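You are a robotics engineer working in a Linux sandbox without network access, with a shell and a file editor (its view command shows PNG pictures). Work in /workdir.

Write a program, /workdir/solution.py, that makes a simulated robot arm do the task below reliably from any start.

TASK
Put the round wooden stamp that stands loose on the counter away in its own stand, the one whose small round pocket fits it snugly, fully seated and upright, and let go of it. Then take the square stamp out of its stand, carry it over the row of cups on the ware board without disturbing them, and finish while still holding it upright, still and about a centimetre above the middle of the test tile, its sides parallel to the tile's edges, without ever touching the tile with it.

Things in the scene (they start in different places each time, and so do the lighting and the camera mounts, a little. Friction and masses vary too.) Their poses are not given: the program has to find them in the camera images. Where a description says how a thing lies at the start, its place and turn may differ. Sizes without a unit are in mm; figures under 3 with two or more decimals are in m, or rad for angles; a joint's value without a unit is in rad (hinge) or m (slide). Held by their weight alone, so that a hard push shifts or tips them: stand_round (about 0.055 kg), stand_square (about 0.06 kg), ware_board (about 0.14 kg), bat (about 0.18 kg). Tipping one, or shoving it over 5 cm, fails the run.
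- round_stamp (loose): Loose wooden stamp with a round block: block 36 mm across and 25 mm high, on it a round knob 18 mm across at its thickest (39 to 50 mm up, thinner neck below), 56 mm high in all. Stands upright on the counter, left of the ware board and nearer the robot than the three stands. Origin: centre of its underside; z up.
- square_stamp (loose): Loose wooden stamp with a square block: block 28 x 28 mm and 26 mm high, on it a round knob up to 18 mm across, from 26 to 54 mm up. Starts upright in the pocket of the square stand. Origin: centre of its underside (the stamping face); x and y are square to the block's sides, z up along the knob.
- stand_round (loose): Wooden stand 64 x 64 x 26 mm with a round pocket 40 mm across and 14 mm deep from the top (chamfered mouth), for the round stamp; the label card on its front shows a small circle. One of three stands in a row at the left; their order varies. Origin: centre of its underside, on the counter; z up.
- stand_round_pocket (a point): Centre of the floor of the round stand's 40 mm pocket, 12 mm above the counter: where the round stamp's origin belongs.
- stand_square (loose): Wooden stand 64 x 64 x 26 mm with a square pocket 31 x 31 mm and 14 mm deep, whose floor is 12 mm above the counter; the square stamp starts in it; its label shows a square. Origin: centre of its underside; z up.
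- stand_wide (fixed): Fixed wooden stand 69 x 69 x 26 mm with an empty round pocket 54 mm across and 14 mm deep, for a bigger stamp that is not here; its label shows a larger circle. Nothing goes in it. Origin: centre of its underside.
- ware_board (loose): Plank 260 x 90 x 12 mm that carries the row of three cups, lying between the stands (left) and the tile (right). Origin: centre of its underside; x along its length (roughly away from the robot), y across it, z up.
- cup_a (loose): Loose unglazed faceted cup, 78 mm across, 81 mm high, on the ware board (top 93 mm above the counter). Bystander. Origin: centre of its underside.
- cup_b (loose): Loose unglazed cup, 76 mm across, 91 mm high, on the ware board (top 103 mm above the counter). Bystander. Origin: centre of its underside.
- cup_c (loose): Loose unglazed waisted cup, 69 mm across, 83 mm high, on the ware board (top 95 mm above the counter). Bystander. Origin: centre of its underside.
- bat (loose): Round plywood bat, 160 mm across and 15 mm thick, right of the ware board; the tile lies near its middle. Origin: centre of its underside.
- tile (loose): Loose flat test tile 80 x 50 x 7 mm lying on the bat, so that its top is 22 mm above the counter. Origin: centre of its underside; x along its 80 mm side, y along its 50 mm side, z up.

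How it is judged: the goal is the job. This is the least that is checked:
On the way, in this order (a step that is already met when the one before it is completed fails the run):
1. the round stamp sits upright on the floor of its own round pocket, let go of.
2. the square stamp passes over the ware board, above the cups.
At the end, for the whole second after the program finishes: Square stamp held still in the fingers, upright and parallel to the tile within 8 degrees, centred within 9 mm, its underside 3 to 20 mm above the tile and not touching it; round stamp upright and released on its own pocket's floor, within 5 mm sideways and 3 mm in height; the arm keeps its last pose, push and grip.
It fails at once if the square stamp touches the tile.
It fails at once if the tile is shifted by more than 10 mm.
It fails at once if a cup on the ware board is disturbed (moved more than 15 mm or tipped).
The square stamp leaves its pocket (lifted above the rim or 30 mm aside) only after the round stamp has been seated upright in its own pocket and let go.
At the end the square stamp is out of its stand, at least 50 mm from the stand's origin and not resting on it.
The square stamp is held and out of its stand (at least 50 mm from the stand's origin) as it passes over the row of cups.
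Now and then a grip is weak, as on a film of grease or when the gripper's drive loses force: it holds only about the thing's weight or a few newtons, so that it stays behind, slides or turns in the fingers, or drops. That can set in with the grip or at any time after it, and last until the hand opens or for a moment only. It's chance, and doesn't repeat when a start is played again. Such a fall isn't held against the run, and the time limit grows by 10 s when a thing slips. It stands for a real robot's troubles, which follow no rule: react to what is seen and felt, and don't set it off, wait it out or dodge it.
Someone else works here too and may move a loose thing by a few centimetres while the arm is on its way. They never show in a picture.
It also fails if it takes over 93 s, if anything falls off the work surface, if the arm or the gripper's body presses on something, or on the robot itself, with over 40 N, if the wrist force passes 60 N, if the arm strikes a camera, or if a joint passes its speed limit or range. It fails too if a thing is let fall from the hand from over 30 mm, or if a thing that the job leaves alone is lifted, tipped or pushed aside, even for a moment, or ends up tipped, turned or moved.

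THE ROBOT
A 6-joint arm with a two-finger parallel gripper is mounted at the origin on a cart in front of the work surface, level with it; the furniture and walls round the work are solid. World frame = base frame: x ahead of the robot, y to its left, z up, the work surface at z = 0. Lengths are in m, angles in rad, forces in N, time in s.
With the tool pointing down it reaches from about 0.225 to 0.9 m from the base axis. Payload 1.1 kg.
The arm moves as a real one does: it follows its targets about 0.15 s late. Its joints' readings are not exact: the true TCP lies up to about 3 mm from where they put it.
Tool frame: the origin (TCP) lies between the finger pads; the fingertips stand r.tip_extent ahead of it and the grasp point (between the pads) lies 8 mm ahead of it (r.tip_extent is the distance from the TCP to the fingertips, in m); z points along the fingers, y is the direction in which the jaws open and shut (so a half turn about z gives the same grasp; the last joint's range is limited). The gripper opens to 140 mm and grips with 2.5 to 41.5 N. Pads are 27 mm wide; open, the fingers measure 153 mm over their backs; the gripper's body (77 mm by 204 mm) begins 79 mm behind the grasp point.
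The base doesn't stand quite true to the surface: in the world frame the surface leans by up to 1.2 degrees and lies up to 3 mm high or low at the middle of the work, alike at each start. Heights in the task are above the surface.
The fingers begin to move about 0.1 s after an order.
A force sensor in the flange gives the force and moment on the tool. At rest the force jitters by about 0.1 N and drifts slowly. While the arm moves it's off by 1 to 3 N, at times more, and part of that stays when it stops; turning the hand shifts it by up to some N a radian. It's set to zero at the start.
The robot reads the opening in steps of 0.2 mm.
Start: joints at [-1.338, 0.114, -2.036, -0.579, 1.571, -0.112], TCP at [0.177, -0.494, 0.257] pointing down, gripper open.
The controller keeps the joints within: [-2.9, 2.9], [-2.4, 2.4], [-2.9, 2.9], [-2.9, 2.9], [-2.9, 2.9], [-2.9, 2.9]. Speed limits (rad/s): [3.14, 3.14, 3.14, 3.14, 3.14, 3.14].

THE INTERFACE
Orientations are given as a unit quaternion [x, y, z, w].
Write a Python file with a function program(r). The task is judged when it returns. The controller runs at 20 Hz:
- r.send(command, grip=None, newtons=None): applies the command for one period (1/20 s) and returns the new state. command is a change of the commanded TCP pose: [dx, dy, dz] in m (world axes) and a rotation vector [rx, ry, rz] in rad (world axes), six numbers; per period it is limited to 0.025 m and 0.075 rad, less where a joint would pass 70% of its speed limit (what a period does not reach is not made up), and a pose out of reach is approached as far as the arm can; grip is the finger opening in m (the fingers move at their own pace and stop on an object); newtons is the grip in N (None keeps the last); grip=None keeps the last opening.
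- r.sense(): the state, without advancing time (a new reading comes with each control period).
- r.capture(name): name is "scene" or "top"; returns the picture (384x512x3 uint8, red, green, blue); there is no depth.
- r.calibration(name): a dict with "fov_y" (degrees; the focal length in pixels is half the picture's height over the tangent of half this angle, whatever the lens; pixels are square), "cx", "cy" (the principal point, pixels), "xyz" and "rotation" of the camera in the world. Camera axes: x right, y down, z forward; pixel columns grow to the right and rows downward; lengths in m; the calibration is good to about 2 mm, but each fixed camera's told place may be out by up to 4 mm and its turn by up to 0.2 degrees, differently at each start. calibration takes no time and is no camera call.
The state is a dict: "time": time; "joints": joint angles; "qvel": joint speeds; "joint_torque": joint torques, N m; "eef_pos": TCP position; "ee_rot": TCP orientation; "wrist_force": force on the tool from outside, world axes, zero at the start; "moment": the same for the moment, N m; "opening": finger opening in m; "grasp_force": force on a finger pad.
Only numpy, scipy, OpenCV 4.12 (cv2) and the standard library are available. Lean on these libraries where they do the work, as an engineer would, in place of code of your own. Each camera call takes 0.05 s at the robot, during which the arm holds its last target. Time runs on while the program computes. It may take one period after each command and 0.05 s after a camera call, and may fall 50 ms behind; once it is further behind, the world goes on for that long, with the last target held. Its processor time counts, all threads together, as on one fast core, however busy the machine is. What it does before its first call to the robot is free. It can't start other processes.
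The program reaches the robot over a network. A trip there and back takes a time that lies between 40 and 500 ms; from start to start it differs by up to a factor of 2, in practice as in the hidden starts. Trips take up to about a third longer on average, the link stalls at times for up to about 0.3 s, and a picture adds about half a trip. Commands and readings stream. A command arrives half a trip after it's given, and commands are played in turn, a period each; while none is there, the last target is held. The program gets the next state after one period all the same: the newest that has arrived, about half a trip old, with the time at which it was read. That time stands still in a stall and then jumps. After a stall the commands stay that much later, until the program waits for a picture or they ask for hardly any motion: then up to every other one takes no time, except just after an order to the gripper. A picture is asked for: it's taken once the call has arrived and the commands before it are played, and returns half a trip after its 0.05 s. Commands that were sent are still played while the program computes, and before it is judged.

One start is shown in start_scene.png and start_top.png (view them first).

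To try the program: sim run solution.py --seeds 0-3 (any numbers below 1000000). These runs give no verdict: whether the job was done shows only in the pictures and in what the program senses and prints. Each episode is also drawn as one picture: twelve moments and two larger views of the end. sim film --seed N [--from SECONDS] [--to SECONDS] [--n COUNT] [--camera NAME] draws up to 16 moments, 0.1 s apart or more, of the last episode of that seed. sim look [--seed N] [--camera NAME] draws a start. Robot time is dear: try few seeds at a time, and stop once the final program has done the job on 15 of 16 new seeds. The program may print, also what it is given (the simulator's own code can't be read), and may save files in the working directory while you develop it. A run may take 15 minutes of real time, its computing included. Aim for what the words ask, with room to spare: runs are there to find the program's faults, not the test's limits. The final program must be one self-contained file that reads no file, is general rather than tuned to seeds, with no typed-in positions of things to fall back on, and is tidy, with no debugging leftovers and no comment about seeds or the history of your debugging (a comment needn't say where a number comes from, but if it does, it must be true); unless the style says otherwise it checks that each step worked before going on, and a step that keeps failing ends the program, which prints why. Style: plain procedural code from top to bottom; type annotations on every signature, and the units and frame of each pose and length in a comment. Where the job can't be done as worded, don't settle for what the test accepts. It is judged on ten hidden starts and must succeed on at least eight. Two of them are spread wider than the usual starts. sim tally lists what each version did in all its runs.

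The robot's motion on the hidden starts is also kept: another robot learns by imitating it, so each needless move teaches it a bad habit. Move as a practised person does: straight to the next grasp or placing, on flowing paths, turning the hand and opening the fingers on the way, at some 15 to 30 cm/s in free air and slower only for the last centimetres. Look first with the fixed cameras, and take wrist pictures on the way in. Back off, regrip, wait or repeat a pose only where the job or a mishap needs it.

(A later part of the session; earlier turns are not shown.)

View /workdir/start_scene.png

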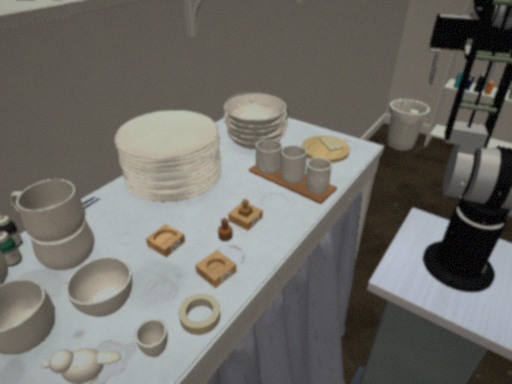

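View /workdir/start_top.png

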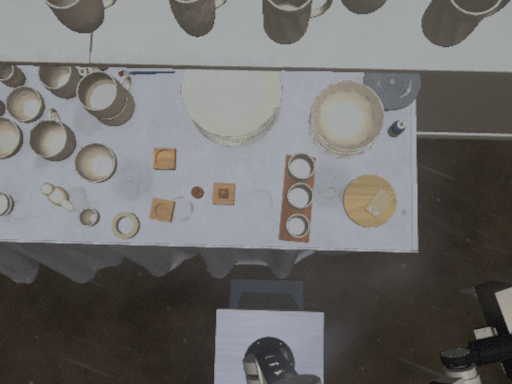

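```bash
cd /workdir; cp solution.py dev/sol_v1.py; cat > solution.py <<'E'
"""Put the round stamp in its stand, then hold the square stamp just above the test tile.

Things are located by drawing simple solids into the two fixed cameras' pictures and shifting
them until drawing and picture agree. The gripper is located in the same way, which ties both
cameras and the counter's plane to the arm's own readings.

Lengths are in m, angles in rad, forces in N and poses in the world (base) frame, unless a
comment says otherwise. A height is measured from the counter. The hand frame has its origin
midway between the fingertips, z up along the fingers and y along the jaws' travel.
"""
from collections.abc import Callable
from dataclasses import dataclass, field
from typing import Any, NamedTuple

import cv2
import numpy as np
from scipy.optimize import least_squares, linear_sum_assignment
from scipy.spatial import KDTree
from scipy.spatial.transform import Rotation

Array = np.ndarray
Robot = Any
State = dict[str, Any]


class Pose(NamedTuple):
    pos: Array  # m, world frame
    rot: Array  # 3x3, own axes to world axes


class Camera(NamedTuple):
    pose: Pose
    focal: float  # pixels
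    centre: Array  # principal point, pixels
    blur: float  # the lens's blur (sigma), pixels


class Solid(NamedTuple):
    kind: int  # BOX, CYLINDER or BALL
    paint: str  # one colour each; "black" is unshaded, "pocket" a hollow, "hidden" a mask
    centre: Array  # m, in its body's frame
    half: Array  # half sizes, m, along its body's axes


class Body(NamedTuple):
    name: str
    solids: list[Solid]
    pose: Pose


class View(NamedTuple):
    camera: str
    image: Array  # in linear light
    hand: Pose  # by the arm's readings when the picture was taken
    opening: float  # m


class Drawing(NamedTuple):
    """Solids drawn over part of a picture; the drawn arrays end in (subpixel, row, column)."""
    cam: Camera
    box: Array  # [[u0, v0], [u1, v1]], pixels
    image: Array
    backdrop: Array
    dirs: Array  # of the rays, world axes
    depth: Array  # m along the camera's axis
    paint: Array  # index into paints
    normal: Array  # world axes
    paints: dict[str, int]


class Sighting(NamedTuple):
    """Where a thing was last seen; its pose follows from the latest calibration."""
    camera: str
    pixel: Array  # of its origin
    height: float  # of its origin above the counter, m
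    rot: Array  # 3x3, own axes to world axes


class Hold(NamedTuple):
    """A stamp in the fingers."""
    name: str
    pose: Pose  # m, hand frame
    width: float  # of the opening, m


class Leg(NamedTuple):
    pose: Pose  # of the hand at the leg's end
    speed: float  # m/s


@dataclass
class Cell:
    """All that is known about the work place."""
    told: dict[str, Camera]  # as the robot reports them
    cameras: dict[str, Camera]  # as corrected from the pictures
    target: Pose  # of the hand, as last commanded
    plane: Array = field(default_factory=lambda: np.zeros(3))  # counter z = plane . (1, x, y), m
    backdrop: dict[str, Array] = field(default_factory=dict)  # first pictures without the things
    clutter: KDTree | None = None  # outlines of tall ware: points (x, y), m, world frame
    things: dict[str, Sighting] = field(default_factory=dict)
    pairs: list[tuple[Sighting, Array]] = field(default_factory=list)  # from the top; scene pixel
    marks: list[tuple[str, Array, Array]] = field(default_factory=list)  # camera, point (m), pixel
    hold: Hold | None = None


class StepFailed(Exception):
    """A step cannot be completed; the message says why."""


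# ---------------------------------------------------------------- sizes and settings

ROUND, SQUARE = "round_stamp", "square_stamp"
STANDS = ("stand_round", "stand_square", "stand_wide")
OWN_STAND = {ROUND: "stand_round", SQUARE: "stand_square"}

# Heights above the counter, m.
POCKET_FLOOR, STAND_TOP, BAT_TOP, TILE_TOP, CUP_TOP = 0.012, 0.026, 0.015, 0.022, 0.103
CLUTTER_TOP = 0.175  # allowed for stacked ware
TILE_GAP = 0.011  # m, from the tile's top to the square stamp's underside at the end

# The stamps, m: heights are from the underside. The round one is gripped by its knob, the square
# one by its block, which the jaws turn square to themselves.
STAMP_HEIGHT, KNOB_HEIGHT, BLOCK_MIDDLE, KNOB_WIDTH = 0.056, 0.045, 0.014, 0.018
BLOCK_WIDTH = {ROUND: 0.036, SQUARE: 0.028}
GRIP_WIDTH = {ROUND: KNOB_WIDTH, SQUARE: BLOCK_WIDTH[SQUARE]}
TIP_HEIGHT = {ROUND: 0.035, SQUARE: 0.016}
GRIP_FORCE = {ROUND: 12.0, SQUARE: 25.0}  # N
JAW_ROOM = 0.024  # m, how much wider than a stamp the fingers open
PAD_HALF_WIDTH = 0.0135  # m

PERIOD = 0.05  # s
FAST, NEAR, CLOSE, SLOW = 0.28, 0.14, 0.05, 0.025  # m/s, from free air to the last millimetres
TURN_SPEED = 1.1  # rad/s
CONTACT = 4.0  # N, the upward force that counts as touching
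TRIES = 4

BOX, CYLINDER, BALL = 0, 2, 3  # how many of a solid's axes are round


def solid(kind: int, paint: str, length: float, width: float, z0: float, z1: float,
          x: float = 0, y: float = 0) -> Solid:
    """Make a solid from sizes in mm, in its body's frame: centred on (x, y), from z0 to z1."""
    return Solid(kind, paint, np.array([x, y, (z0 + z1) / 2]) / 1000,
                 np.array([length, width, z1 - z0]) / 2000)


STAND = [solid(BOX, "wood", 64, 64, 0, 26), solid(BOX, "label", 0.6, 32, 3, 23, x=-32)]
SHAPES = {
    ROUND: [solid(CYLINDER, "wood", 36, 36, 0, 24.5), solid(CYLINDER, "wood", 14, 14, 24, 40),
            solid(BALL, "wood", 19, 19, 31, 57)],
    SQUARE: [solid(BOX, "wood", 27.5, 27.5, 0, 26), solid(CYLINDER, "wood", 13, 13, 26, 40),
             solid(BALL, "wood", 18, 18, 36, 54)],
    "stand_round": STAND + [solid(CYLINDER, "pocket", 42, 42, 12, 27)],
    "stand_square": STAND + [solid(BOX, "pocket", 33, 33, 12, 27)],
    "stand_wide": STAND + [solid(CYLINDER, "pocket", 56, 56, 12, 27)],
    "bat": [solid(CYLINDER, "wood", 160, 160, 0, 15)],
    "tile": [solid(BOX, "clay", 80, 50, 0, 7), solid(BOX, "one end", 12, 36, 7, 7.2, x=-29),
             solid(BOX, "other end", 12, 36, 7, 7.2, x=29)],  # its label is at either end
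    "ware_board": [solid(BOX, "hidden", 266, 96, 0, 12), solid(BOX, "hidden", 250, 76, 12, 103)],
}
HOUSING = solid(BOX, "black", 44, 204, 111, 193)
LID = solid(BOX, "lid", 39, 192, 193, 193.2)
BRACKET = solid(BOX, "hidden", 40, 36, 87, 137, x=-42)
WRIST = solid(CYLINDER, "hidden", 52, 52, 193, 288)
FOREARM = [solid(BOX, "hidden", 140, 76, 195, 285, x=-70),
           solid(BOX, "hidden", 200, 170, 185, 420, x=-230)]

UP = np.array([0.0, 0.0, 1.0])
HAND_TO_TOOL = np.diag([1.0, -1.0, -1.0])
PICTURE_SIZE = (512, 384)  # pixels
CORNERS = np.array([[x, y, z] for x in (-1, 1) for y in (-1, 1) for z in (-1, 1)])
SUBPIXELS = np.array([[-3, -1], [1, -3], [3, 1], [-1, 3]]) / 8  # where a pixel is sampled
LINEAR = (170 * (np.arange(256) / 170) ** 2.2).astype(np.float32)  # picture value to light

# Ways in which a fit may move a body: rows of [shift (m), turn (rad)] in world axes, each row
# about a pixel's worth.
ANY_WAY = np.diag([0.002, 0.002, 0.002, 0.1, 0.1, 0.1])
SLIDE, RISE = ANY_WAY[:2], ANY_WAY[2:3]
SLIDE_AND_TURN = np.vstack([SLIDE, ANY_WAY[5] / 2])


# ---------------------------------------------------------------- geometry

def turn(yaw: float, lean: float = 0.0) -> Array:
    """Axes turned by yaw about the world's z, their top leaning by lean towards their -x (rad)."""
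    return Rotation.from_euler("ZY", [yaw, -lean]).as_matrix()


def spin(rotvec: Array) -> Array:
    """The rotation matrix of a rotation vector (rad)."""
    return cv2.Rodrigues(rotvec)[0]


def turn_between(start: Array, end: Array) -> Array:
    """The rotation vector (rad, world axes) that takes one set of axes to another."""
    return Rotation.from_matrix(end @ start.T).as_rotvec()


def yaw_of(rot: Array) -> float:
    """The turn about the world's z (rad) of axes whose y is level."""
    return float(np.arctan2(-rot[0, 1], rot[1, 1]))


def tilt_of(rot: Array) -> float:
    """The angle (rad) between the world's z and that of a set of axes."""
    return float(np.arccos(np.clip(rot[2, 2], -1, 1)))


def square_to(yaw: float, near: float = 0.0) -> float:
    """The angle closest to near that differs from yaw by quarter turns (rad)."""
    return near + (yaw - near + np.pi / 4) % (np.pi / 2) - np.pi / 4


def apart(a: Array, b: Array) -> Array:
    """The level distance (m) between world points."""
    return np.linalg.norm((a - b)[..., :2], axis=-1)


def compose(frame: Pose, local: Pose) -> Pose:
    """The world pose of something whose pose is given in frame."""
    return Pose(frame.pos + frame.rot @ local.pos, frame.rot @ local.rot)


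def relative(frame: Pose, pose: Pose) -> Pose:
    """A world pose expressed in frame."""
    return Pose((pose.pos - frame.pos) @ frame.rot, frame.rot.T @ pose.rot)


def raised(pose: Pose, lift: float) -> Pose:
    """A pose moved up the world's z by lift (m)."""
    return Pose(pose.pos + lift * UP, pose.rot)


def corners_of(solids: list[Solid], pose: Pose) -> Array:
    """The world points (m) at the corners of the boxes round solids at a world pose."""
    return np.concatenate([s.centre + CORNERS * s.half for s in solids]) @ pose.rot.T + pose.pos


def project(cam: Camera, points: Array) -> Array:
    """World points (m) to pixels."""
    local = (points - cam.pose.pos) @ cam.pose.rot
    return local[..., :2] / local[..., 2:] * cam.focal + cam.centre


def rays(cam: Camera, pixels: Array) -> Array:
    """Pixels to directions in world axes, of unit depth."""
    return (pixels - cam.centre) / cam.focal @ cam.pose.rot[:, :2].T + cam.pose.rot[:, 2]


def unproject(cam: Camera, plane: Array, pixels: Array, height: float) -> Array:
    """The world points (m) seen at pixels, at a height (m) over the counter's plane."""
    normal, ray = np.r_[-plane[1:], 1], rays(cam, pixels)
    return cam.pose.pos + ray * ((plane[0] + height - normal @ cam.pose.pos) / (ray @ normal))[..., None]


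def above_counter(cell: Cell, point: Array, height: float) -> Array:
    """The world point (m) at a height (m) over the counter, at another point's x and y."""
    return np.array([point[0], point[1], cell.plane[0] + cell.plane[1:] @ point[:2] + height])


def height_of(cell: Cell, point: Array) -> float:
    """A world point's height over the counter (m)."""
    return float(point[2] - above_counter(cell, point, 0)[2])


def pose_of(cell: Cell, name: str) -> Pose:
    """A resting thing's world pose."""
    seen = cell.things[name]
    return Pose(unproject(cell.cameras[seen.camera], cell.plane, seen.pixel, seen.height), seen.rot)


def note(cell: Cell, camera: str, name: str, pose: Pose) -> None:
    """Record that a camera shows a thing resting at a world pose."""
    pixel = project(cell.cameras[camera], pose.pos)
    cell.things[name] = Sighting(camera, pixel, height_of(cell, pose.pos), pose.rot)


def hand_pose(r: Robot, state: State) -> Pose:
    """The hand's world pose by the arm's readings."""
    tool = Rotation.from_quat(state["ee_rot"]).as_matrix()
    return Pose(state["eef_pos"] + tool[:, 2] * r.tip_extent, tool @ HAND_TO_TOOL)


def fingers(opening: float) -> list[Solid]:
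    """The fingers and their pads, in the hand frame, at an opening (m)."""
    inner = opening * 500  # mm from the middle
    return [part for side in (-1, 1) for part in (solid(BOX, "black", 25, 2, 0, 50, y=side * (inner + 1)),
                                                  solid(BOX, "finger", 25, 5.4, 0, 111, y=side * (inner + 4.7)))]


def forearm_pose(hand: Pose) -> Pose:
    """The hand's world pose turned about its z until its -x points along the arm to the base."""
    axis = hand.rot[:, 2]
    outward = np.cross(np.cross(UP, hand.pos + WRIST.centre[2] * axis), axis)
    outward /= np.linalg.norm(outward)
    return Pose(hand.pos, np.column_stack([outward, np.cross(axis, outward), axis]))


def body_of(cell: Cell, name: str) -> Body:
    """A resting thing's solids at its world pose."""
    return Body(name, SHAPES[name], pose_of(cell, name))


def all_bodies(cell: Cell, view: View) -> dict[str, Body]:
    """All that should be in a picture, by name."""
    bodies = [Body("hand", [HOUSING, LID] + fingers(view.opening), view.hand),
              Body("wrist", [BRACKET, WRIST], view.hand), Body("forearm", FOREARM, forearm_pose(view.hand))]
    bodies += [body_of(cell, name) for name in cell.things]
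    if cell.hold:
        bodies.append(Body(cell.hold.name, SHAPES[cell.hold.name], compose(view.hand, cell.hold.pose)))
    return {body.name: body for body in bodies}


def displaced(bodies: list[Body], twist: Array) -> list[Body]:
    """Bodies moved as one by [shift (m), turn (rad) about the first one's origin], world axes."""
    pivot, rot = bodies[0].pose.pos, spin(twist[3:])
    return [b._replace(pose=Pose(pivot + twist[:3] + rot @ (b.pose.pos - pivot), rot @ b.pose.rot))
            for b in bodies]


# ---------------------------------------------------------------- drawing solids

def pixel_box(cam: Camera, points: Array, margin: int, limits: Array) -> Array:
    """The box [[u0, v0], [u1, v1]] round world points (m), kept within limits (pixels)."""
    pixels = project(cam, points)
    box = np.array([pixels.min(0) - margin, pixels.max(0) + margin + 2])
    return np.minimum(np.maximum(box, limits[0]), limits[1]).astype(int)


def cross_solid(s: Solid, eye: Array, dirs: Array) -> tuple[Array, Array, Array]:
    """Depths (m) at which rays enter and leave a solid, and the normals of the surface they see.

    The eye (m) and the directions (3 x n) are in the body's frame. A ray hits if enter < leave.
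    """
    start = ((eye - s.centre) / s.half).astype(np.float32)
    step = dirs / s.half.astype(np.float32)[:, None]
    with np.errstate(all="ignore"):
        middle, reach = -start[:, None] / step, 1 / np.abs(step)
        if s.kind != BOX:
            o, d = start[:s.kind], step[:s.kind]
            square = (d * d).sum(0)
            middle[:s.kind] = closest = -(o @ d) / square
            reach[:s.kind] = np.sqrt(closest ** 2 - (o @ o - 1) / square)
        near, far = middle - reach, middle + reach
        enter, leave = near.max(0), far.min(0)
        faces, depth, side = (far, leave, -1) if s.paint == "pocket" else (near, enter, 1)
        return enter, leave, (start[:, None] + step * depth) * (faces == depth) * np.float32(side)


def blank_drawing(cell: Cell, view: View, bodies: list[Body], margin: int) -> Drawing:
    """A drawing of just the backdrop, reaching margin pixels beyond where the bodies are."""
    cam = cell.cameras[view.camera]
    points = np.concatenate([corners_of(b.solids, b.pose) for b in bodies])
    (u0, v0), (u1, v1) = box = pixel_box(cam, points, margin, np.array([(0, 0), PICTURE_SIZE]))
    if u0 == u1 or v0 == v1:
        raise StepFailed(f"{bodies[0].name} is outside the {view.camera} picture")
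    grid = np.stack(np.meshgrid(np.arange(u0, u1), np.arange(v0, v1)), -1) + SUBPIXELS[:, None, None]
    dirs = np.ascontiguousarray(np.moveaxis(rays(cam, grid), -1, 0), np.float32)
    backdrop = cell.backdrop.get(view.camera, view.image)
    return Drawing(cam, box, view.image[v0:v1, u0:u1], backdrop[v0:v1, u0:u1], dirs,
                   np.full_like(dirs[0], np.inf), np.zeros(dirs[0].shape, int), np.zeros_like(dirs),
                   {"backdrop": 0, "hidden": 1})


def draw(under: Drawing, bodies: list[Body]) -> Drawing:
    """A copy of a drawing with bodies added."""
    cam, box, paints = under.cam, under.box, dict(under.paints)
    depth, paint, normal = under.depth.copy(), under.paint.copy(), under.normal.copy()
    for name, solids, pose in bodies:
        eye, rot = (cam.pose.pos - pose.pos) @ pose.rot, pose.rot.astype(np.float32)
        for s in solids:
            (u0, v0), (u1, v1) = pixel_box(cam, corners_of([s], pose), 0, box) - box[0]
            if u0 == u1 or v0 == v1:
                continue
            part = np.s_[..., v0:v1, u0:u1]
            size = depth[part].shape
            enter, leave, facing = cross_solid(s, eye, rot.T @ under.dirs[part].reshape(3, -1))
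            enter, leave = enter.reshape(size), leave.reshape(size)
            hit = (enter < leave) & (enter < depth[part])
            if s.paint == "pocket":
                hit &= depth[part] < leave
                enter = leave
            else:
                key = s.paint if s.paint == "hidden" else f"{name} {s.paint}"
                np.copyto(paint[part], paints.setdefault(key, len(paints)), where=hit)
            np.copyto(depth[part], enter, where=hit)
            np.copyto(normal[part], (rot @ facing).reshape(3, *size) * (s.paint != "black"), where=hit)
    return under._replace(depth=depth, paint=paint, normal=normal, paints=paints)


def surroundings(cell: Cell, view: View, movers: list[Body], margin: int) -> Drawing:
    """A drawing of all but the movers, reaching margin pixels beyond where they are."""
    rest = [b for b in all_bodies(cell, view).values() if b.name not in [m.name for m in movers]]
    return draw(blank_drawing(cell, view, movers, margin), rest)


def outline(under: Drawing, bodies: list[Body]) -> Array:
    """How much of each pixel of a drawing the bodies would cover, were nothing in front."""
    empty = under._replace(depth=np.full_like(under.depth, np.inf))
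    return np.isfinite(draw(empty, bodies).depth).mean(0, dtype=np.float32)


def outlier_weight(error: Array) -> Array:
    """Weights that fade for pixels whose colour is far from the drawing's."""
    return 1 / (1 + (error * error) @ np.full((3, 1), 1 / (3 * 30 ** 2), np.float32))


def mismatch(drawing: Drawing) -> tuple[Array, Array]:
    """Picture minus drawing (rows x columns x colours), and how far each pixel is not masked.

    Each paint gets the colour, and the shading by its surface's normal, that fit best.
    """
    rows, columns, count = *drawing.image.shape[:2], len(drawing.paints)
    slot = (np.arange(rows * columns).reshape(rows, columns) * count + drawing.paint).ravel()
    cover = np.stack([np.bincount(slot, k, rows * columns * count)
                      for k in (None, *drawing.normal.reshape(3, -1))], -1, dtype=np.float32) / 4
    cover = cv2.GaussianBlur(cover.reshape(rows, columns, -1), (5, 5), drawing.cam.blur)
    cover = cover.reshape(rows * columns, -1)  # four columns per paint: its share, then its normal
    visible = np.maximum(1 - 4 * cover[:, 4:5], 0)
    wanted = drawing.image.reshape(-1, 3) - cover[:, :1] * drawing.backdrop.reshape(-1, 3)
    basis, weight = cover[:, 8:], visible
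    for _ in range(2):
        weighted = (basis * weight).T
        colours = np.linalg.solve(weighted @ basis + np.eye(len(weighted), dtype=np.float32) / 50,
                                  weighted @ wanted)
        error = (wanted - basis @ colours) * visible
        weight = visible * outlier_weight(error)
    return error.reshape(rows, columns, 3), visible.reshape(rows, columns)


def misfit(drawings: list[Drawing], movers: list[Body]) -> Array:
    """The colour errors, outliers damped, that are left with the movers added to drawings."""
    errors = [mismatch(draw(drawing, movers))[0] for drawing in drawings]
    return np.concatenate([(error * np.sqrt(outlier_weight(error))).ravel() for error in errors])


def unexplained(drawing: Drawing) -> Array:
    """Per pixel: 1 where the picture shows something not drawn, -1 where not, 0 where masked."""
    error, visible = mismatch(drawing)
    return np.clip(np.abs(error).max(2) / 16 - 1, -1, 1) * visible


# ---------------------------------------------------------------- locating things

def best_of(drawings: list[Drawing], guesses: list[list[Body]]) -> list[Body]:
    """The guess that fits the pictures best."""
    return min(guesses, key=lambda movers: np.linalg.norm(misfit(drawings, movers)))


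def refine(drawings: list[Drawing], movers: list[Body], ways: Array) -> list[Body]:
    """Move bodies as one, in the given ways, until they fit the pictures best (Gauss-Newton)."""
    def errors(x: Array) -> Array:
        return misfit(drawings, displaced(movers, x @ ways))

    x = np.zeros(len(ways))
    for _ in range(5):
        slope = np.column_stack([errors(x + e) - errors(x - e) for e in np.eye(len(x)) / 2])
        solver, before = np.linalg.solve(slope.T @ slope + 300 * np.eye(len(x)), slope.T), x
        for _ in range(2):
            x = x - np.clip(solver @ errors(x), -1, 1)
        if np.abs(x - before).max() < 0.6:
            break
    return displaced(movers, x @ ways)


def best_shift(evidence: Array, shape: Array, reach: int) -> Array:
    """The shift of a shape, up to reach pixels, that covers the most evidence; ties go to the least."""
    score = cv2.matchTemplate(np.pad(evidence, reach), shape, cv2.TM_CCORR) / (shape.sum() + 1e-6)
    shifts = np.stack(np.meshgrid(*[np.arange(-reach, reach + 1)] * 2), -1)
    return shifts.reshape(-1, 2)[np.argmax(score - 0.12 * np.linalg.norm(shifts, axis=2) / max(reach, 30))]


def search(cell: Cell, view: View, movers: list[Body], reach: int) -> list[Body]:
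    """Slide bodies level, by up to reach pixels, onto what nothing else explains."""
    drawing = surroundings(cell, view, movers, reach)
    shift = best_shift(unexplained(drawing), outline(drawing, movers), reach)
    origin = movers[0].pose.pos
    found = unproject(drawing.cam, cell.plane, project(drawing.cam, origin) + shift, height_of(cell, origin))
    return displaced(movers, np.r_[found - origin, 0, 0, 0])


def presence(under: Drawing, movers: list[Body]) -> float:
    """From -1 to 1, how clearly the picture shows something where the movers are; 0 if hidden."""
    in_front = (draw(under, movers).depth < under.depth).mean(0)
    return float((unexplained(under) * in_front).sum() / max(in_front.sum(), outline(under, movers).sum() / 3))


def locate(cell: Cell, view: View, names: list[str], reach: int) -> list[Body] | None:
    """Find upright things that move as one, within reach pixels of where they were; None if unseen."""
    movers = [body_of(cell, name) for name in names]
    if reach:
        movers = search(cell, view, movers, reach)
    drawing = surroundings(cell, view, movers, 4)
    movers = refine([drawing], movers, SLIDE if movers[0].solids[0].kind == CYLINDER else SLIDE_AND_TURN)
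    return movers if presence(drawing, movers) > 0.2 else None


def shift_of(cell: Cell, found: list[Body] | None) -> float:
    """How far (m) things were found from where they were known to be; infinite if unseen."""
    return float(apart(found[0].pose.pos, pose_of(cell, found[0].name).pos)) if found else np.inf


def relocate(cell: Cell, view: View, names: list[str]) -> float:
    """Follow things that someone may have moved; return how far (m), infinite if unseen."""
    found = locate(cell, view, names, 30)
    distance = shift_of(cell, found)
    if found and distance > 0.0015:
        for body in found:
            note(cell, view.camera, body.name, body.pose)
    return distance


def measure_hold(cell: Cell, view: View) -> bool:
    """Find where the held stamp is between the fingers; True if it has slid."""
    stamp = all_bodies(cell, view)[cell.hold.name]
    drawings = [surroundings(cell, view, [stamp], 8)]
    guess = best_of(drawings, [displaced([stamp], k * RISE[0]) for k in range(-8, 7, 2)])
    seen = refine(drawings, guess, RISE)[0].pose
    slid = abs(seen.pos[2] - stamp.pose.pos[2]) > 0.0025
    if slid:
        cell.hold = cell.hold._replace(pose=relative(view.hand, seen))
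    return slid


def calibrate(cell: Cell) -> None:
    """Fit the cameras' poses and the counter's plane to all sightings of things and gripper."""
    def adjusted(x: Array) -> tuple[dict[str, Camera], Array]:
        cameras = {name: cam._replace(pose=Pose(cam.pose.pos + error[:3] * 0.003,
                                                spin(error[3:] * 0.002) @ cam.pose.rot))
                   for (name, cam), error in zip(cell.told.items(), x[:12].reshape(2, 6))}
        slope = x[13:] * 0.01
        return cameras, np.r_[x[12] * 0.003 - slope[0] * 0.5, slope]  # hinged half a metre out

    def errors(x: Array) -> Array:
        cameras, plane = adjusted(x)
        off = [project(cameras["scene"], unproject(cameras["top"], plane, top.pixel, top.height)) - pixel
               for top, pixel in cell.pairs]
        off += [project(cameras[name], point) - pixel for name, point, pixel in cell.marks]
        return np.concatenate([x, np.ravel(off) / 0.25])  # all in standard deviations

    cell.cameras, cell.plane = adjusted(least_squares(errors, np.zeros(15), loss="soft_l1", f_scale=2, ftol=1e-3).x)


def mark_hand(cell: Cell, view: View) -> None:
    """Record at which pixel a picture shows the middle of the gripper's housing."""
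    cam, middle = cell.cameras[view.camera], view.hand.rot @ HOUSING.centre
    point = view.hand.pos + middle
    across = cam.pose.rot[:, :2].T * ((point - cam.pose.pos) @ cam.pose.rot[:, 2]) / cam.focal  # m per pixel
    hand = all_bodies(cell, view)["hand"]
    if all(camera != view.camera for camera, _, _ in cell.marks):
        drawing = draw(surroundings(cell, view, [hand], 7), [hand])
        dark = 1 - 2 * np.minimum(drawing.image[..., 1] / (drawing.backdrop[..., 1] + 1), 1)
        black = (drawing.paint == drawing.paints["hand black"]).mean(0, dtype=np.float32)
        hand = hand._replace(pose=Pose(view.hand.pos + best_shift(dark, black, 7) @ across, view.hand.rot))
    drawing = surroundings(cell, view._replace(hand=hand.pose), [hand], 4)
    hand, = refine([drawing], [hand], np.c_[across, np.zeros((2, 3))])
    if np.linalg.norm(hand.pose.pos - view.hand.pos) > 0.02:
        raise StepFailed(f"the {view.camera} picture does not show the gripper where the arm says it is")
    cell.marks.append((view.camera, point, project(cam, hand.pose.pos + middle)))


def capture(r: Robot, cell: Cell, camera: str) -> View:
    """Take a picture, and bring it to the first picture's exposure."""
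    image = LINEAR[r.capture(camera)]
    state = r.sense()
    if camera in cell.backdrop:
        first, now = cell.backdrop[camera][::4, ::4], image[::4, ::4]
        bright = first[..., 1] > np.percentile(first[..., 1], 70)
        image = image / np.median(now[bright] / first[bright], axis=0)
    return View(camera, image, hand_pose(r, state), state["opening"])


def look(r: Robot, cell: Cell, from_top: bool = False) -> View:
    """Take a scene picture once the arm is still, and correct the calibration from the gripper in it.

    With from_top, a top picture is used for the calibration as well.
    """
    hold_still(r, 0.15)
    views = [capture(r, cell, camera) for camera in ("top", "scene")[not from_top:]]
    if np.linalg.norm(views[-1].hand.pos - cell.target.pos) > 0.01:
        raise StepFailed("the arm did not get where it was sent")
    for view in views:
        mark_hand(cell, view)
    calibrate(cell)
    return views[-1]


# ---------------------------------------------------------------- the first look

def balanced(image: Array) -> Array:
    """A picture scaled so that its commonest bright colour, the counter's, is (1, 1, 1)."""
    some = image[::4, ::4].reshape(-1, 3)
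    return image / np.median(some[some[:, 1] > np.percentile(some[:, 1], 75)], axis=0)


def tint(image: Array) -> Array:
    """Blue over red per pixel: 1 on the counter, less on the tile and least on wood."""
    light = balanced(image) + 0.03
    return light[..., 2] / light[..., 0]


def wood_in(image: Array) -> Array:
    """The mask (0 or 1) of wood-coloured pixels, leaving out the dark brown floor."""
    light = balanced(image)
    wood = (tint(image) < 0.55) & (light[..., 0] - light[..., 2] > 0.09)
    return cv2.medianBlur(wood.astype(np.uint8), 3)


def edges_in(image: Array) -> Array:
    """The mask of pixels where a picture's brightness changes."""
    grey = np.log(cv2.GaussianBlur(image.mean(2), (0, 0), 0.8) + 10)
    return cv2.morphologyEx(grey, cv2.MORPH_GRADIENT, np.ones((3, 3))) > 0.08


def is_bare(cell: Cell, camera: str, points: Array, radius: int) -> Array:
    """Whether a camera's backdrop is plain counter for radius pixels round world points (m)."""
    image = cell.backdrop[camera]
    bare = ~edges_in(image) & (np.abs(balanced(image)[..., 1] - 1) < 0.2)
    bare = cv2.erode(bare.astype(np.uint8), disc(radius))
    u, v = np.clip(project(cell.cameras[camera], points), 0, np.subtract(PICTURE_SIZE, 1)).astype(int).T
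    return bare[v, u] > 0


def disc(radius: int) -> Array:
    """A round kernel (radius in pixels)."""
    return cv2.getStructuringElement(cv2.MORPH_ELLIPSE, (2 * radius + 1, 2 * radius + 1))


def rectangle(cell: Cell, pixels: Array, height: float) -> tuple[Pose, float, float]:
    """World pose on the counter, length and width (m) of what top-picture pixels show at a height (m)."""
    points = unproject(cell.cameras["top"], cell.plane, pixels, height)
    centre, sides, angle = cv2.minAreaRect(points[:, :2].astype(np.float32))
    yaw = np.radians(angle + 90 * (sides[1] > sides[0]))
    return Pose(above_counter(cell, np.array(centre), 0), turn(yaw)), max(sides), min(sides)


def patches(cell: Cell, mask: Array, height: float, least: float, most: float) -> list[Pose]:
    """World poses of a top-picture mask's patches with both sides between least and most (m)."""
    contours = cv2.findContours(mask.astype(np.uint8), cv2.RETR_EXTERNAL, cv2.CHAIN_APPROX_NONE)[0]
    found = [rectangle(cell, contour[:, 0], height) for contour in contours if len(contour) > 12]
    return [pose for pose, length, width in found if least < width and length < most]


def exactly(count: int, what: str, found: list[Pose]) -> list[Pose]:
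    """Insist on the expected number of finds."""
    if len(found) != count:
        raise StepFailed(f"looked for {what} and found {len(found)}")
    return found


def find_tile(cell: Cell, top: View) -> None:
    """Find the bat, and the paler tile on it, in a clear top picture."""
    wood = cv2.morphologyEx(wood_in(top.image), cv2.MORPH_OPEN, disc(2))
    bat, = exactly(1, "the bat", patches(cell, wood, BAT_TOP, 0.14, 0.18))
    grid = np.stack(np.meshgrid(*map(np.arange, PICTURE_SIZE)), -1)
    on_bat = apart(unproject(cell.cameras["top"], cell.plane, grid, BAT_TOP), bat.pos) < 0.074
    shade = cv2.blur(tint(top.image), (3, 3))
    plywood, clay = np.percentile(shade[on_bat], [40, 88])
    tile, = exactly(1, "the tile", patches(cell, on_bat & (shade > (plywood + clay) / 2), TILE_TOP, 0.035, 0.1))
    note(cell, "top", "bat", bat)
    note(cell, "top", "tile", raised(tile, BAT_TOP))


def find_rest(cell: Cell, top: View) -> None:
    """Find the three stands (not yet told apart), the round stamp and the ware board."""
    wood = wood_in(top.image)
    thick = cv2.morphologyEx(wood, cv2.MORPH_OPEN, disc(4))
    stands = exactly(3, "the three stands", patches(cell, thick, STAND_TOP, 0.052, 0.078))
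    for name, pose in zip(STANDS, stands):
        note(cell, "top", name, Pose(pose.pos, turn(square_to(yaw_of(pose.rot)))))

    pixels = np.argwhere(wood)[:, ::-1]
    points = unproject(cell.cameras["top"], cell.plane, pixels, 0.012)
    bat = pose_of(cell, "bat").pos
    other = (points[:, 1] > bat[1]) & (apart(points, bat) > 0.09) & (np.abs(points[:, 0] - bat[0]) < 0.25)
    for pose in stands:
        other &= np.abs((points - pose.pos) @ pose.rot)[:, :2].max(1) > 0.041

    def wood_nearby(pose: Pose) -> int:
        return int((np.abs(apart(points[other], pose.pos) - 0.033) < 0.008).sum())

    small = sorted(patches(cell, thick, 0.02, 0.025, 0.044), key=wood_nearby)  # bits of the board come last
    stamp, = exactly(1, "the round stamp", small[:1])
    note(cell, "top", ROUND, stamp)

    other &= (points[:, 1] < min(p.pos[1] for p in stands + [stamp])) & (apart(points, stamp.pos) > 0.028)
    if other.sum() < 100:
        raise StepFailed("did not find the ware board")
    note(cell, "top", "ware_board", rectangle(cell, pixels[other], 0.012)[0])


def paint_out(cell: Cell, view: View, margin: int) -> Array:
    """A picture with bare counter over the stamps, stands and bat, and margin pixels round them."""
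    mask = np.zeros(view.image.shape[:2], np.uint8)
    for body in [body_of(cell, name) for name in cell.things if name != "ware_board"]:
        drawing = blank_drawing(cell, view, [body], 0)
        (u0, v0), (u1, v1) = drawing.box
        mask[v0:v1, u0:u1] |= outline(drawing, [body]) > 0
    mask = cv2.dilate(mask, disc(margin)) > 0
    bare = (cv2.inRange(balanced(view.image), (0.75,) * 3, (1.25,) * 3) > 0) & ~mask
    total = cv2.blur(view.image * bare[..., None], (61, 61))
    share = cv2.blur(bare.astype(np.float32), (61, 61))
    picture = view.image.copy()
    picture[mask] = total[mask] / (share[mask, None] + 1e-6)
    return picture


def sight_twice(cell: Cell, top: View, scene: View, names: list[str], reach: int) -> None:
    """Locate things from the top, and keep where the scene picture shows them for the calibration."""
    for body in locate(cell, top, names, 0) or []:
        note(cell, "top", body.name, body.pose)
    found = locate(cell, scene, names, reach)
    if found:
        cell.pairs.append((cell.things[names[0]], project(cell.cameras["scene"], found[0].pose.pos)))


def tell_stands_apart(cell: Cell, views: list[View]) -> None:
    """Give each stand the name whose pocket, or stamp, fits the pictures best."""
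    places = [cell.things[name] for name in STANDS]
    cost = np.zeros((3, 3))
    for i, place in enumerate(STANDS):
        stand = body_of(cell, place)
        stamp = Body(SQUARE, SHAPES[SQUARE], raised(stand.pose, POCKET_FLOOR))
        drawings = [surroundings(cell, view, [stand, stamp], 2) for view in views]
        for j, name in enumerate(STANDS):
            guess = [stand._replace(solids=SHAPES[name])] + [stamp] * (name == OWN_STAND[SQUARE])
            cost[i, j] = np.square(misfit(drawings, guess)).sum()
    for i, j in zip(*linear_sum_assignment(cost)):
        cell.things[STANDS[j]] = places[i]
    note(cell, "top", SQUARE, raised(pose_of(cell, OWN_STAND[SQUARE]), POCKET_FLOOR))


def find_clutter(cell: Cell) -> KDTree:
    """Points (x, y) (m, world frame) on the outlines of the tall ware beside and behind the work.

    Large outlines in the top picture count, unless the scene camera sees bare counter through
    the space above them.
    """
    edges = edges_in(cell.backdrop["top"])
    _, label, stats, _ = cv2.connectedComponentsWithStats(cv2.dilate(edges.astype(np.uint8), np.ones((3, 3))))
    edges &= (stats[:, 2:4].max(1) > 45)[label]
    points = unproject(cell.cameras["top"], cell.plane, np.argwhere(edges)[:, ::-1], 0.02)
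    board = pose_of(cell, "ware_board")
    off_board = (np.abs((points - board.pos) @ board.rot)[:, :2] > (0.15, 0.09)).any(1)
    points = points[off_board & (points[:, 0] > board.pos[0])]
    return KDTree(points[~is_bare(cell, "scene", points + 0.1 * UP, 1), :2])


def survey(r: Robot) -> Cell:
    """Find everything with both cameras before the arm moves."""
    told = {}
    for name, blur in (("top", 0.6), ("scene", 1.0)):
        given = r.calibration(name)
        pose = Pose(np.array(given["xyz"]), Rotation.from_quat(given["rotation"]).as_matrix())
        focal = PICTURE_SIZE[1] / 2 / np.tan(np.radians(given["fov_y"]) / 2)
        told[name] = Camera(pose, focal, np.array([given["cx"], given["cy"]]), blur)
    cell = Cell(told, dict(told), hand_pose(r, r.sense()))
    top, scene = views = [capture(r, cell, name) for name in told]
    find_tile(cell, top)
    find_rest(cell, top)
    cell.backdrop = {view.camera: paint_out(cell, view, 10) for view in views}
    sight_twice(cell, top, scene, [ROUND], 7)
    calibrate(cell)
    tell_stands_apart(cell, views)
    for names in (["stand_round"], ["stand_square", SQUARE], ["stand_wide"], ["bat"]):
        sight_twice(cell, top, scene, names, 0)
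    sight_twice(cell, top, scene, ["tile"], 0)
    if len(cell.pairs) < 3:
        raise StepFailed("the two cameras do not show the same things")
    calibrate(cell)
    cell.backdrop = {view.camera: paint_out(cell, view, 2) for view in views}
    cell.clutter = find_clutter(cell)
    return cell


# ---------------------------------------------------------------- moving

def hold_still(r: Robot, seconds: float, done: Callable[[State], bool] = lambda state: False) -> bool:
    """Keep the pose for some seconds, or until a state satisfies done; True if one did."""
    return any(done(r.send(np.zeros(6))) for _ in range(round(seconds / PERIOD)))


def move(r: Robot, cell: Cell, legs: list[Leg], opening: float | None = None,
         stop: Callable[[State], bool] = lambda state: False) -> bool:
    """Take the hand through legs with rounded corners, setting the opening (m) on the way.

    Returns False if a state that satisfies stop cut the move short.
    """
    start = cell.target
    knots = np.array([np.r_[p.pos, turn_between(start.rot, p.rot)] for p in [start] + [leg.pose for leg in legs]])
    spans = [max(np.linalg.norm(d[:3]) / leg.speed, np.linalg.norm(d[3:]) / TURN_SPEED, 1e-6)
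             for d, leg in zip(np.diff(knots, axis=0), legs)]
    window = np.hanning(10)[1:-1]
    times = np.arange(2 - len(window), sum(spans) / PERIOD + len(window)) * PERIOD
    path = [np.convolve(np.interp(times, np.cumsum([0] + spans), k), window / window.sum(), "valid")
            for k in knots.T]
    for point in np.column_stack(path):
        old, new = cell.target, Pose(point[:3], spin(point[3:]) @ start.rot)
        shift = new.pos - old.pos + (new.rot - old.rot)[:, 2] * r.tip_extent  # of the TCP
        cell.target = new
        if stop(r.send(np.r_[shift, turn_between(old.rot, new.rot)], grip=opening)):
            return False
    return True


def underhang(cell: Cell, rot: Array) -> float:
    """How far (m) the held stamp hangs below the fingertips with the hand turned as rot."""
    if not cell.hold:
        return 0.0
    return max(0.0, -corners_of(SHAPES[cell.hold.name], compose(Pose(np.zeros(3), rot), cell.hold.pose))[:, 2].min())


def route(cell: Cell, start: Pose, goal: Pose) -> list[Leg]:
    """Legs of the hand between world poses: in front of tall ware, and arching over cups and stamps."""
    line = np.linspace(start.pos, goal.pos, 61)
    share = np.linspace(0, 1, len(line))
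    bends = set()
    room = cell.clutter.query(line[:, :2], [3])[0][:, 0]
    tightest = int(room.argmin())
    if room[tightest] < min(0.06, room[0] - 0.003, room[-1] - 0.003):
        line[:, 0] -= np.interp(share, [0, share[tightest], 1], [0, 0.075 - room[tightest], 0])
        bends.add(tightest)

    board = pose_of(cell, "ware_board")  # obstacles: foot (m, world frame), berth (m), safe height (m)
    obstacles = [(board.pos + board.rot[:, 0] * x, 0.1, CUP_TOP + 0.035) for x in np.linspace(-0.09, 0.09, 5)]
    obstacles += [(pose_of(cell, name).pos, 0.06, STAMP_HEIGHT + 0.018) for name in OWN_STAND if name in cell.things]
    needed = np.full(len(line), -np.inf)  # the fingertips' lowest safe z, m
    hang = max(underhang(cell, start.rot), underhang(cell, goal.rot))
    for foot, berth, height in obstacles:
        close = apart(line, foot) < berth
        needed[close] = np.maximum(needed[close], foot[2] + height + hang)
    low = np.flatnonzero(needed > line[:, 2] + 0.002)
    if len(low) and apart(start.pos, goal.pos) > 0.02:
        first, last = low[0], low[-1]
        line[:, 2] = np.interp(share, [-1e-6, share[first], share[last], 1 + 1e-6],
                               [start.pos[2], needed.max(), max(needed.max(), line[last, 2]), goal.pos[2]])
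        bends |= {first, last}
    rotvec = turn_between(start.rot, goal.rot)
    return [Leg(Pose(line[i], spin(rotvec * share[i]) @ start.rot), FAST) for i in sorted(bends)] + [Leg(goal, FAST)]


def has_slipped(cell: Cell, state: State) -> bool:
    """Whether the fingers have closed past what they should be holding."""
    return cell.hold is not None and state["opening"] < cell.hold.width - 0.005


def travel(r: Robot, cell: Cell, goal: Pose, opening: float | None = None) -> bool:
    """Rise clear and take the hand to a world pose; False if a held stamp slips on the way."""
    clear = STAND_TOP + 0.02 if cell.hold else POCKET_FLOOR + STAMP_HEIGHT + 0.008
    lift = clear - height_of(cell, cell.target.pos) + underhang(cell, cell.target.rot)
    start = raised(cell.target, max(lift, 0.0) if apart(goal.pos, cell.target.pos) > 0.005 else 0.0)
    return move(r, cell, [Leg(start, NEAR)] + route(cell, start, goal), opening, lambda s: has_slipped(cell, s))


def clearance(cell: Cell, hand: Pose, opening: float, ignore: str) -> float:
    """The room to spare (m, negative if short) round the gripper and wrist at a world pose."""
    grid = np.array([[x, y, z] for x in (-1, 1) for y in np.linspace(-1, 1, 19) for z in (-1, 1)])
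    elbow = compose(forearm_pose(hand), Pose(np.array([-0.135, 0, 0.2]), np.eye(3))).pos  # under the wrist's pitch joint
    bulk = np.vstack([(HOUSING.centre + grid * HOUSING.half) @ hand.rot.T + hand.pos,
                      corners_of([BRACKET, WRIST], hand), elbow])
    tips = corners_of(fingers(opening), hand)
    points, margin = np.vstack([bulk, tips]), np.r_[np.full(len(bulk), 0.01), np.full(len(tips), 0.001)]
    gaps = cell.clutter.query(points[:, :2], [3])[0][:, 0]
    gaps[points[:, 2] > CLUTTER_TOP] = np.inf
    for _, solids, pose in [body_of(cell, name) for name in cell.things if name != ignore]:
        for s in [s for s in solids if s.paint != "pocket"]:
            offset = np.abs((points - pose.pos) @ pose.rot - s.centre)
            if s.kind != BOX:
                offset[:, :2] = np.linalg.norm(offset[:, :2], axis=1, keepdims=True)
            gaps = np.minimum(gaps, (offset - s.half).max(1))
    return float(min((gaps - margin).min(), np.hypot(*elbow[:2]) - 0.15))


def roomiest(cell: Cell, options: list[Pose], opening: float, ignore: str) -> Pose:
    """The first of the hand's world poses that has room, or else the one with the most."""
    rooms = []
    for option in options:
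        rooms.append(clearance(cell, option, opening, ignore))
        if rooms[-1] >= 0:
            break
    return options[int(np.argmax(rooms))]


# ---------------------------------------------------------------- gripping and letting go

def upright_turns(near: float) -> list[Array]:
    """Upright orientations of the hand, those least turned from a yaw (rad) first."""
    return [turn(yaw) for yaw in sorted(np.radians(np.arange(-90, 91, 15)), key=lambda a: abs(a - near))]


def grasp_pose(cell: Cell, name: str) -> Pose:
    """The hand's world pose for gripping an upright stamp."""
    stamp = pose_of(cell, name)
    turns = upright_turns(0.0)
    if name == SQUARE:
        yaw = square_to(yaw_of(stamp.rot))
        turns = [turn(yaw, lean) for lean in np.radians([0, 8, 16, 24])] + [turn(yaw - np.copysign(np.pi / 2, yaw))]
    # In a leaning hand it is the pads' lower corner that keeps the height.
    options = [Pose(stamp.pos + (TIP_HEIGHT[name] + abs(rot[2, 0]) * PAD_HALF_WIDTH) * UP, rot) for rot in turns]
    return roomiest(cell, options, GRIP_WIDTH[name] + JAW_ROOM, name)


def let_go(r: Robot, cell: Cell) -> None:
    """Open the fingers from round whatever is between them."""
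    width = r.sense()["opening"]
    r.send(np.zeros(6), grip=width + JAW_ROOM)
    if not hold_still(r, 2.0, lambda state: state["opening"] > width + 0.002):
        raise StepFailed("the fingers do not open")
    cell.hold = None


def grip(r: Robot, cell: Cell, name: str, grasp: Pose, width: float) -> bool:
    """Come down to a world pose and grip a stamp where it is width (m) wide; False if that fails."""
    limit = r.sense()["wrist_force"][2] + 2 * CONTACT
    above = min(0.03, cell.target.pos[2] - grasp.pos[2])
    legs = [Leg(raised(grasp, above), NEAR), Leg(raised(grasp, 0.006), NEAR), Leg(grasp, CLOSE)]
    if not move(r, cell, legs, stop=lambda state: state["wrist_force"][2] > limit):
        move(r, cell, [Leg(raised(cell.target, 0.03), NEAR)])
        return False
    r.send(np.zeros(6), grip=0.0, newtons=GRIP_FORCE[name])
    hold_still(r, 1.2, lambda s: s["grasp_force"] > GRIP_FORCE[name] / 2 or s["opening"] < width - 0.005)
    state = r.sense()
    if abs(state["opening"] - width) > 0.003:
        let_go(r, cell)
        return False
    pos, rot = relative(hand_pose(r, state), pose_of(cell, name))
    if tilt_of(pose_of(cell, name).rot) < 0.01:
        rot = grasp.rot.T @ turn(yaw_of(grasp.rot))  # square to the jaws
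    cell.hold = Hold(name, Pose(pos * (1, 0, 1), rot), state["opening"])  # midway between them
    del cell.things[name]
    return True


def hand_for(cell: Cell, origin: Array, rot: Array) -> Pose:
    """The hand's world pose, turned as rot, that puts the held stamp's origin at a world point (m)."""
    return Pose(origin - rot @ cell.hold.pose.pos, rot)


def with_stand(cell: Cell, name: str) -> list[str]:
    """A stamp's name, after that of its own stand if it is seated in it."""
    stamp, stand = pose_of(cell, name), pose_of(cell, OWN_STAND[name])
    seated = np.linalg.norm(stamp.pos - stand.pos - POCKET_FLOOR * UP) < 0.005 and tilt_of(stamp.rot) < 0.01
    return [OWN_STAND[name], name] if seated else [name]


def approach(r: Robot, cell: Cell, name: str) -> View | None:
    """Bring the open hand just over an upright stamp; return the picture that confirms it is there."""
    for _ in range(TRIES):
        hover = raised(grasp_pose(cell, name), STAMP_HEIGHT + 0.02 - TIP_HEIGHT[name])
        travel(r, cell, hover, GRIP_WIDTH[name] + JAW_ROOM)
        view = look(r, cell, from_top=not cell.marks)
        distance = relocate(cell, view, with_stand(cell, name))
        if distance == np.inf:
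            break
        if distance < 0.01:
            return view
    return None


# ---------------------------------------------------------------- after a mishap

def step_aside(r: Robot, cell: Cell) -> list[View]:
    """Draw the hand back off the counter, and return clear top and scene pictures."""
    front = pose_of(cell, "ware_board").pos[0] - 0.24  # m, world x
    y = np.copysign(max(abs(cell.target.pos[1]), 0.22), cell.target.pos[1])
    travel(r, cell, Pose(np.array([front, y, 0.17]), turn(0.0) @ (cell.hold.pose.rot.T if cell.hold else np.eye(3))))
    hold_still(r, 0.15)
    return [capture(r, cell, camera) for camera in ("top", "scene")]


def find_fallen(r: Robot, cell: Cell, name: str) -> None:
    """Find a stamp that is not where it should be, upright or not, with both cameras."""
    near = above_counter(cell, cell.target.pos, 0)
    cell.things.pop(name, None)
    top, _ = views = step_aside(r, cell)
    for stamp, stand in OWN_STAND.items():
        relocate(cell, top, with_stand(cell, stamp) if stamp in cell.things else [stand])
    blob = [Body(name, [solid(CYLINDER, "wood", 32, 32, 0, 25)], Pose(near, np.eye(3)))]
    blob = search(cell, top, blob, 110)
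    if presence(surroundings(cell, top, blob, 8), blob) < 0.1:
        raise StepFailed(f"the {name} has fallen out of sight or among the cups")
    drawings = [surroundings(cell, view, blob, 18) for view in views]
    pixel = project(cell.cameras["top"], blob[0].pose.pos + BLOCK_MIDDLE * UP)

    def guesses(turns: list[Array], middle: float) -> list[list[Body]]:
        blocks = [unproject(cell.cameras["top"], cell.plane, pixel, floor + middle) for floor in (0, BAT_TOP, STAND_TOP)]
        return [[Body(name, SHAPES[name], Pose(block - BLOCK_MIDDLE * rot[:, 2], rot))]
                for block in blocks for rot in turns]

    headings = np.radians(np.arange(0, 360, 30))
    upright = best_of(drawings, guesses([turn(yaw) for yaw in headings[:3]], BLOCK_MIDDLE))
    upright = refine(drawings, upright, ANY_WAY[[0, 1, 2, 5]])
    lying = best_of(drawings, guesses([turn(yaw, np.pi / 2) for yaw in headings], BLOCK_WIDTH[name] / 2))
    tilted = best_of(drawings, [refine(drawings, guess, ANY_WAY) for guess in (upright, lying)])
    pose = tilted[0].pose
    if tilt_of(pose.rot) < np.radians(12):
        pose = upright[0].pose
    note(cell, "top", name, pose)


def stand_up(r: Robot, cell: Cell, name: str) -> bool:
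    """Grip a toppled stamp with a leaning hand, lean the other way and set it on its base."""
    stamp = pose_of(cell, name)
    axis, tilt = stamp.rot[:, 2], tilt_of(stamp.rot)
    heading, swing = np.arctan2(axis[1], axis[0]), min(tilt, np.radians(76))
    along, width = (BLOCK_MIDDLE, BLOCK_WIDTH[name]) if tilt > np.radians(60) else (KNOB_HEIGHT, KNOB_WIDTH)
    middle = stamp.pos + along * axis
    options = []
    for lean in swing * np.array([0.5, 0.35, 0.6]):
        for rot in sorted((turn(heading, -lean), turn(heading + np.pi, lean)), key=lambda rot: abs(yaw_of(rot))):
            tips = middle - 0.008 * rot[:, 2]
            tips[2] = max(tips[2], above_counter(cell, tips, 0.003 + np.sin(lean) * PAD_HALF_WIDTH)[2])
            if abs(yaw_of(rot) - np.arctan2(tips[1], tips[0])) < 2.3:  # within the last joint's range
                options.append(Pose(tips, rot))
    opening = width + 0.018
    grasp = roomiest(cell, options, opening, name)
    if clearance(cell, grasp, opening, name) < -0.004:
        raise StepFailed(f"the {name} has toppled where the fingers cannot get at it")
    travel(r, cell, raised(grasp, 0.065), opening)
    if not grip(r, cell, name, grasp, width):
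        return False

    righted = spin(swing * np.cross(axis, UP) / np.sin(tilt)) @ grasp.rot
    offsets = sorted(np.array([[x, y, 0] for x in range(-5, 6) for y in range(-5, 6)]) * 0.025, key=np.linalg.norm)
    spots = np.array([above_counter(cell, middle + offset, 0) for offset in offsets])
    free = is_bare(cell, "top", spots, 9) & (cell.clutter.query(spots[:, :2])[0] > 0.08)
    for other in cell.things:
        pose, half = pose_of(cell, other), SHAPES[other][0].half
        free &= (np.abs((spots - pose.pos) @ pose.rot) - half)[:, :2].max(1) > 0.04
    options = []
    for spot in spots[free][:12]:
        for rot in (turn(yaw) @ righted for yaw in np.sign(yaw_of(righted)) * np.radians([0, -45, -90, 45])):
            if abs(yaw_of(rot)) < 2.0:
                options.append(Pose(spot + (underhang(cell, rot) + 0.001) * UP, rot))
    if not options:
        raise StepFailed(f"there is no room to stand the {name} up")
    down = roomiest(cell, options, opening, name)
    limit = r.sense()["wrist_force"][2] + 2 * CONTACT
    if not travel(r, cell, raised(down, 0.05)):
        return False
    move(r, cell, [Leg(raised(down, 0.01), NEAR), Leg(down, SLOW)], stop=lambda s: s["wrist_force"][2] > limit)
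    placed = compose(cell.target, cell.hold.pose)
    let_go(r, cell)
    move(r, cell, [Leg(raised(cell.target, 0.06), NEAR)])
    note(cell, "top", name, Pose(above_counter(cell, placed.pos, 0), turn(yaw_of(down.rot))))
    return tilt - swing < np.radians(30)


def is_caught(r: Robot, cell: Cell) -> bool:
    """After a slip, whether the fingers have caught the square stamp again by its knob."""
    hold_still(r, 0.3)
    opening = r.sense()["opening"]
    if cell.hold.name != SQUARE or not 0.011 < opening < cell.hold.width - 0.005:
        return False
    pos, rot = cell.hold.pose
    cell.hold = Hold(SQUARE, Pose(-0.042 * rot[:, 2] + (pos - (pos @ rot[:, 2]) * rot[:, 2]), rot), opening)
    return True


def recover(r: Robot, cell: Cell, name: str, was: Sighting) -> None:
    """Find a stamp that has left the fingers: still where it was picked up, or fallen."""
    cell.hold, cell.things[name] = None, was
    if shift_of(cell, locate(cell, look(r, cell), [name], 8)) > 0.004:
        find_fallen(r, cell, name)


# ---------------------------------------------------------------- the job

def pick_up(r: Robot, cell: Cell, name: str, seen: bool = False) -> Sighting:
    """Get a stamp into the fingers, and return where it stood; seen says the hand is over it already."""
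    for _ in range(TRIES):
        if tilt_of(cell.things[name].rot) < 0.01 or stand_up(r, cell, name):
            if seen or approach(r, cell, name):
                was = cell.things[name]
                if grip(r, cell, name, grasp_pose(cell, name), GRIP_WIDTH[name]):
                    return was
        seen, cell.hold = False, None
        find_fallen(r, cell, name)
    raise StepFailed(f"could not grip the {name}")


def seat(r: Robot, cell: Cell) -> bool:
    """Carry the held round stamp down onto its pocket's floor; False if it is lost on the way."""
    depth = STAND_TOP - POCKET_FLOOR
    for _ in range(TRIES):
        floor = pose_of(cell, "stand_round").pos + POCKET_FLOOR * UP
        options = [hand_for(cell, floor, rot) for rot in upright_turns(yaw_of(cell.target.rot))]
        seated = roomiest(cell, options, KNOB_WIDTH + JAW_ROOM, ROUND)
        if not travel(r, cell, raised(seated, depth + 0.03)):
            return False
        view = look(r, cell)
        if has_slipped(cell, r.sense()):
            return False
        moved = relocate(cell, view, ["stand_round"])
        measure_hold(cell, view)
        if moved > 0.01:
            continue
        seated = hand_for(cell, pose_of(cell, "stand_round").pos + POCKET_FLOOR * UP, seated.rot)
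        limit = r.sense()["wrist_force"][2] + CONTACT

        def has_ended(state: State) -> bool:
            return state["wrist_force"][2] > limit or has_slipped(cell, state)

        legs = [Leg(raised(seated, depth + 0.012), NEAR), Leg(raised(seated, depth + 0.003), CLOSE),
                Leg(raised(seated, -0.002), SLOW)]
        if move(r, cell, legs, stop=has_ended):
            hold_still(r, 0.9, has_ended)
        if has_slipped(cell, r.sense()):
            return False
        if hand_pose(r, r.sense()).pos[2] - seated.pos[2] < depth / 2:
            return True
    raise StepFailed("the round stamp does not go into its pocket")


def put_round_stamp_away(r: Robot, cell: Cell) -> bool:
    """Seat the round stamp and check it from over the square one; True if that one was seen there."""
    for _ in range(TRIES):
        was = pick_up(r, cell, ROUND)
        if seat(r, cell):
            let_go(r, cell)
            note(cell, "scene", ROUND, raised(pose_of(cell, "stand_round"), POCKET_FLOOR))
            view = approach(r, cell, SQUARE)
            if view and shift_of(cell, locate(cell, view, [ROUND], 8)) < 0.005:
                return True
            find_fallen(r, cell, ROUND)
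        else:
            recover(r, cell, ROUND, was)
        if OWN_STAND[ROUND] in with_stand(cell, ROUND):
            return False
    raise StepFailed("could not seat the round stamp")


def over_tile(cell: Cell, gap: float) -> Pose:
    """The hand's world pose that holds the square stamp square to the tile, gap (m) above it."""
    tile = pose_of(cell, "tile")
    yaw = square_to(yaw_of(tile.rot), float(np.clip(yaw_of(cell.target.rot), -0.2, 0.2)))
    return hand_for(cell, tile.pos + (TILE_TOP - BAT_TOP + gap) * UP, turn(yaw) @ cell.hold.pose.rot.T)


def has_tile_moved(cell: Cell, view: View) -> bool:
    """Whether a scene picture shows the bat or the tile away from where they were."""
    return any(0.005 < shift_of(cell, locate(cell, view, names, 20)) < np.inf for names in (["bat", "tile"], ["tile"]))


def present(r: Robot, cell: Cell) -> bool:
    """Carry the held square stamp over the cups to just above the tile; False if it slips."""
    if not travel(r, cell, over_tile(cell, 0.024)):
        return False
    view = look(r, cell, from_top=True)
    if has_tile_moved(cell, view):
        top, _ = step_aside(r, cell)
        find_tile(cell, top)
        if not travel(r, cell, over_tile(cell, 0.024)):
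            return False
        view = look(r, cell)
    measure_hold(cell, view)
    for _ in range(TRIES):
        if not move(r, cell, [Leg(over_tile(cell, TILE_GAP), CLOSE)], stop=lambda s: has_slipped(cell, s)):
            return False
        view = look(r, cell)
        if has_slipped(cell, r.sense()):
            return False
        if not measure_hold(cell, view):
            return True
    raise StepFailed("the square stamp keeps sliding in the fingers")


def present_square_stamp(r: Robot, cell: Cell, seen: bool) -> None:
    """Take the square stamp and hold it over the tile; seen says the hand is over it already."""
    for _ in range(TRIES):
        was = pick_up(r, cell, SQUARE, seen)
        if present(r, cell) or (is_caught(r, cell) and present(r, cell)):
            return
        recover(r, cell, SQUARE, was)
        seen = False
    raise StepFailed("the square stamp keeps slipping out of the fingers")


def program(r: Robot) -> None:
    """Do the job, or print why it could not be done."""
    try:
        cell = survey(r)
        seen = put_round_stamp_away(r, cell)
        present_square_stamp(r, cell, seen)
        print("Done: the round stamp is seated and the square stamp is held over the tile.")
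    except StepFailed as failure:
        print(f"Stopped: {failure}.")
E
python3 - <<'E'
import sys;sys.path.insert(0,'dev')
from ed import *
f='dev/off.py'
rep("unproject(cell.cameras['top'],cell.plane,a.pixel,a.height))-b.pixel","unproject(cell.cameras['top'],cell.plane,a.pixel,a.height))-b",f)
rep("np.c_[cell.clutter,cell.clutter[:,0]*0+.02]","np.c_[cell.clutter.data,cell.clutter.data[:,0]*0+.02]",f)
rep("    o=overlay(","    print('   ',[(round(np.degrees(yaw_of(g.rot))),round(np.degrees(tilt_of(g.rot))),round(1e3*clearance(cell,g,GRIP_WIDTH[n]+JAW_ROOM,n))) for n in(ROUND,SQUARE) for g in[grasp_pose(cell,n)]],np.round(PR,2));PR.clear()\n    o=overlay(",f)
rep("class Fake","PR=[];_p=S.presence\ndef pres(*a): PR.append(_p(*a));return PR[-1]\nS.presence=pres\nclass Fake",f)
E
OMP_NUM_THREADS=1 python3 dev/off.py
```

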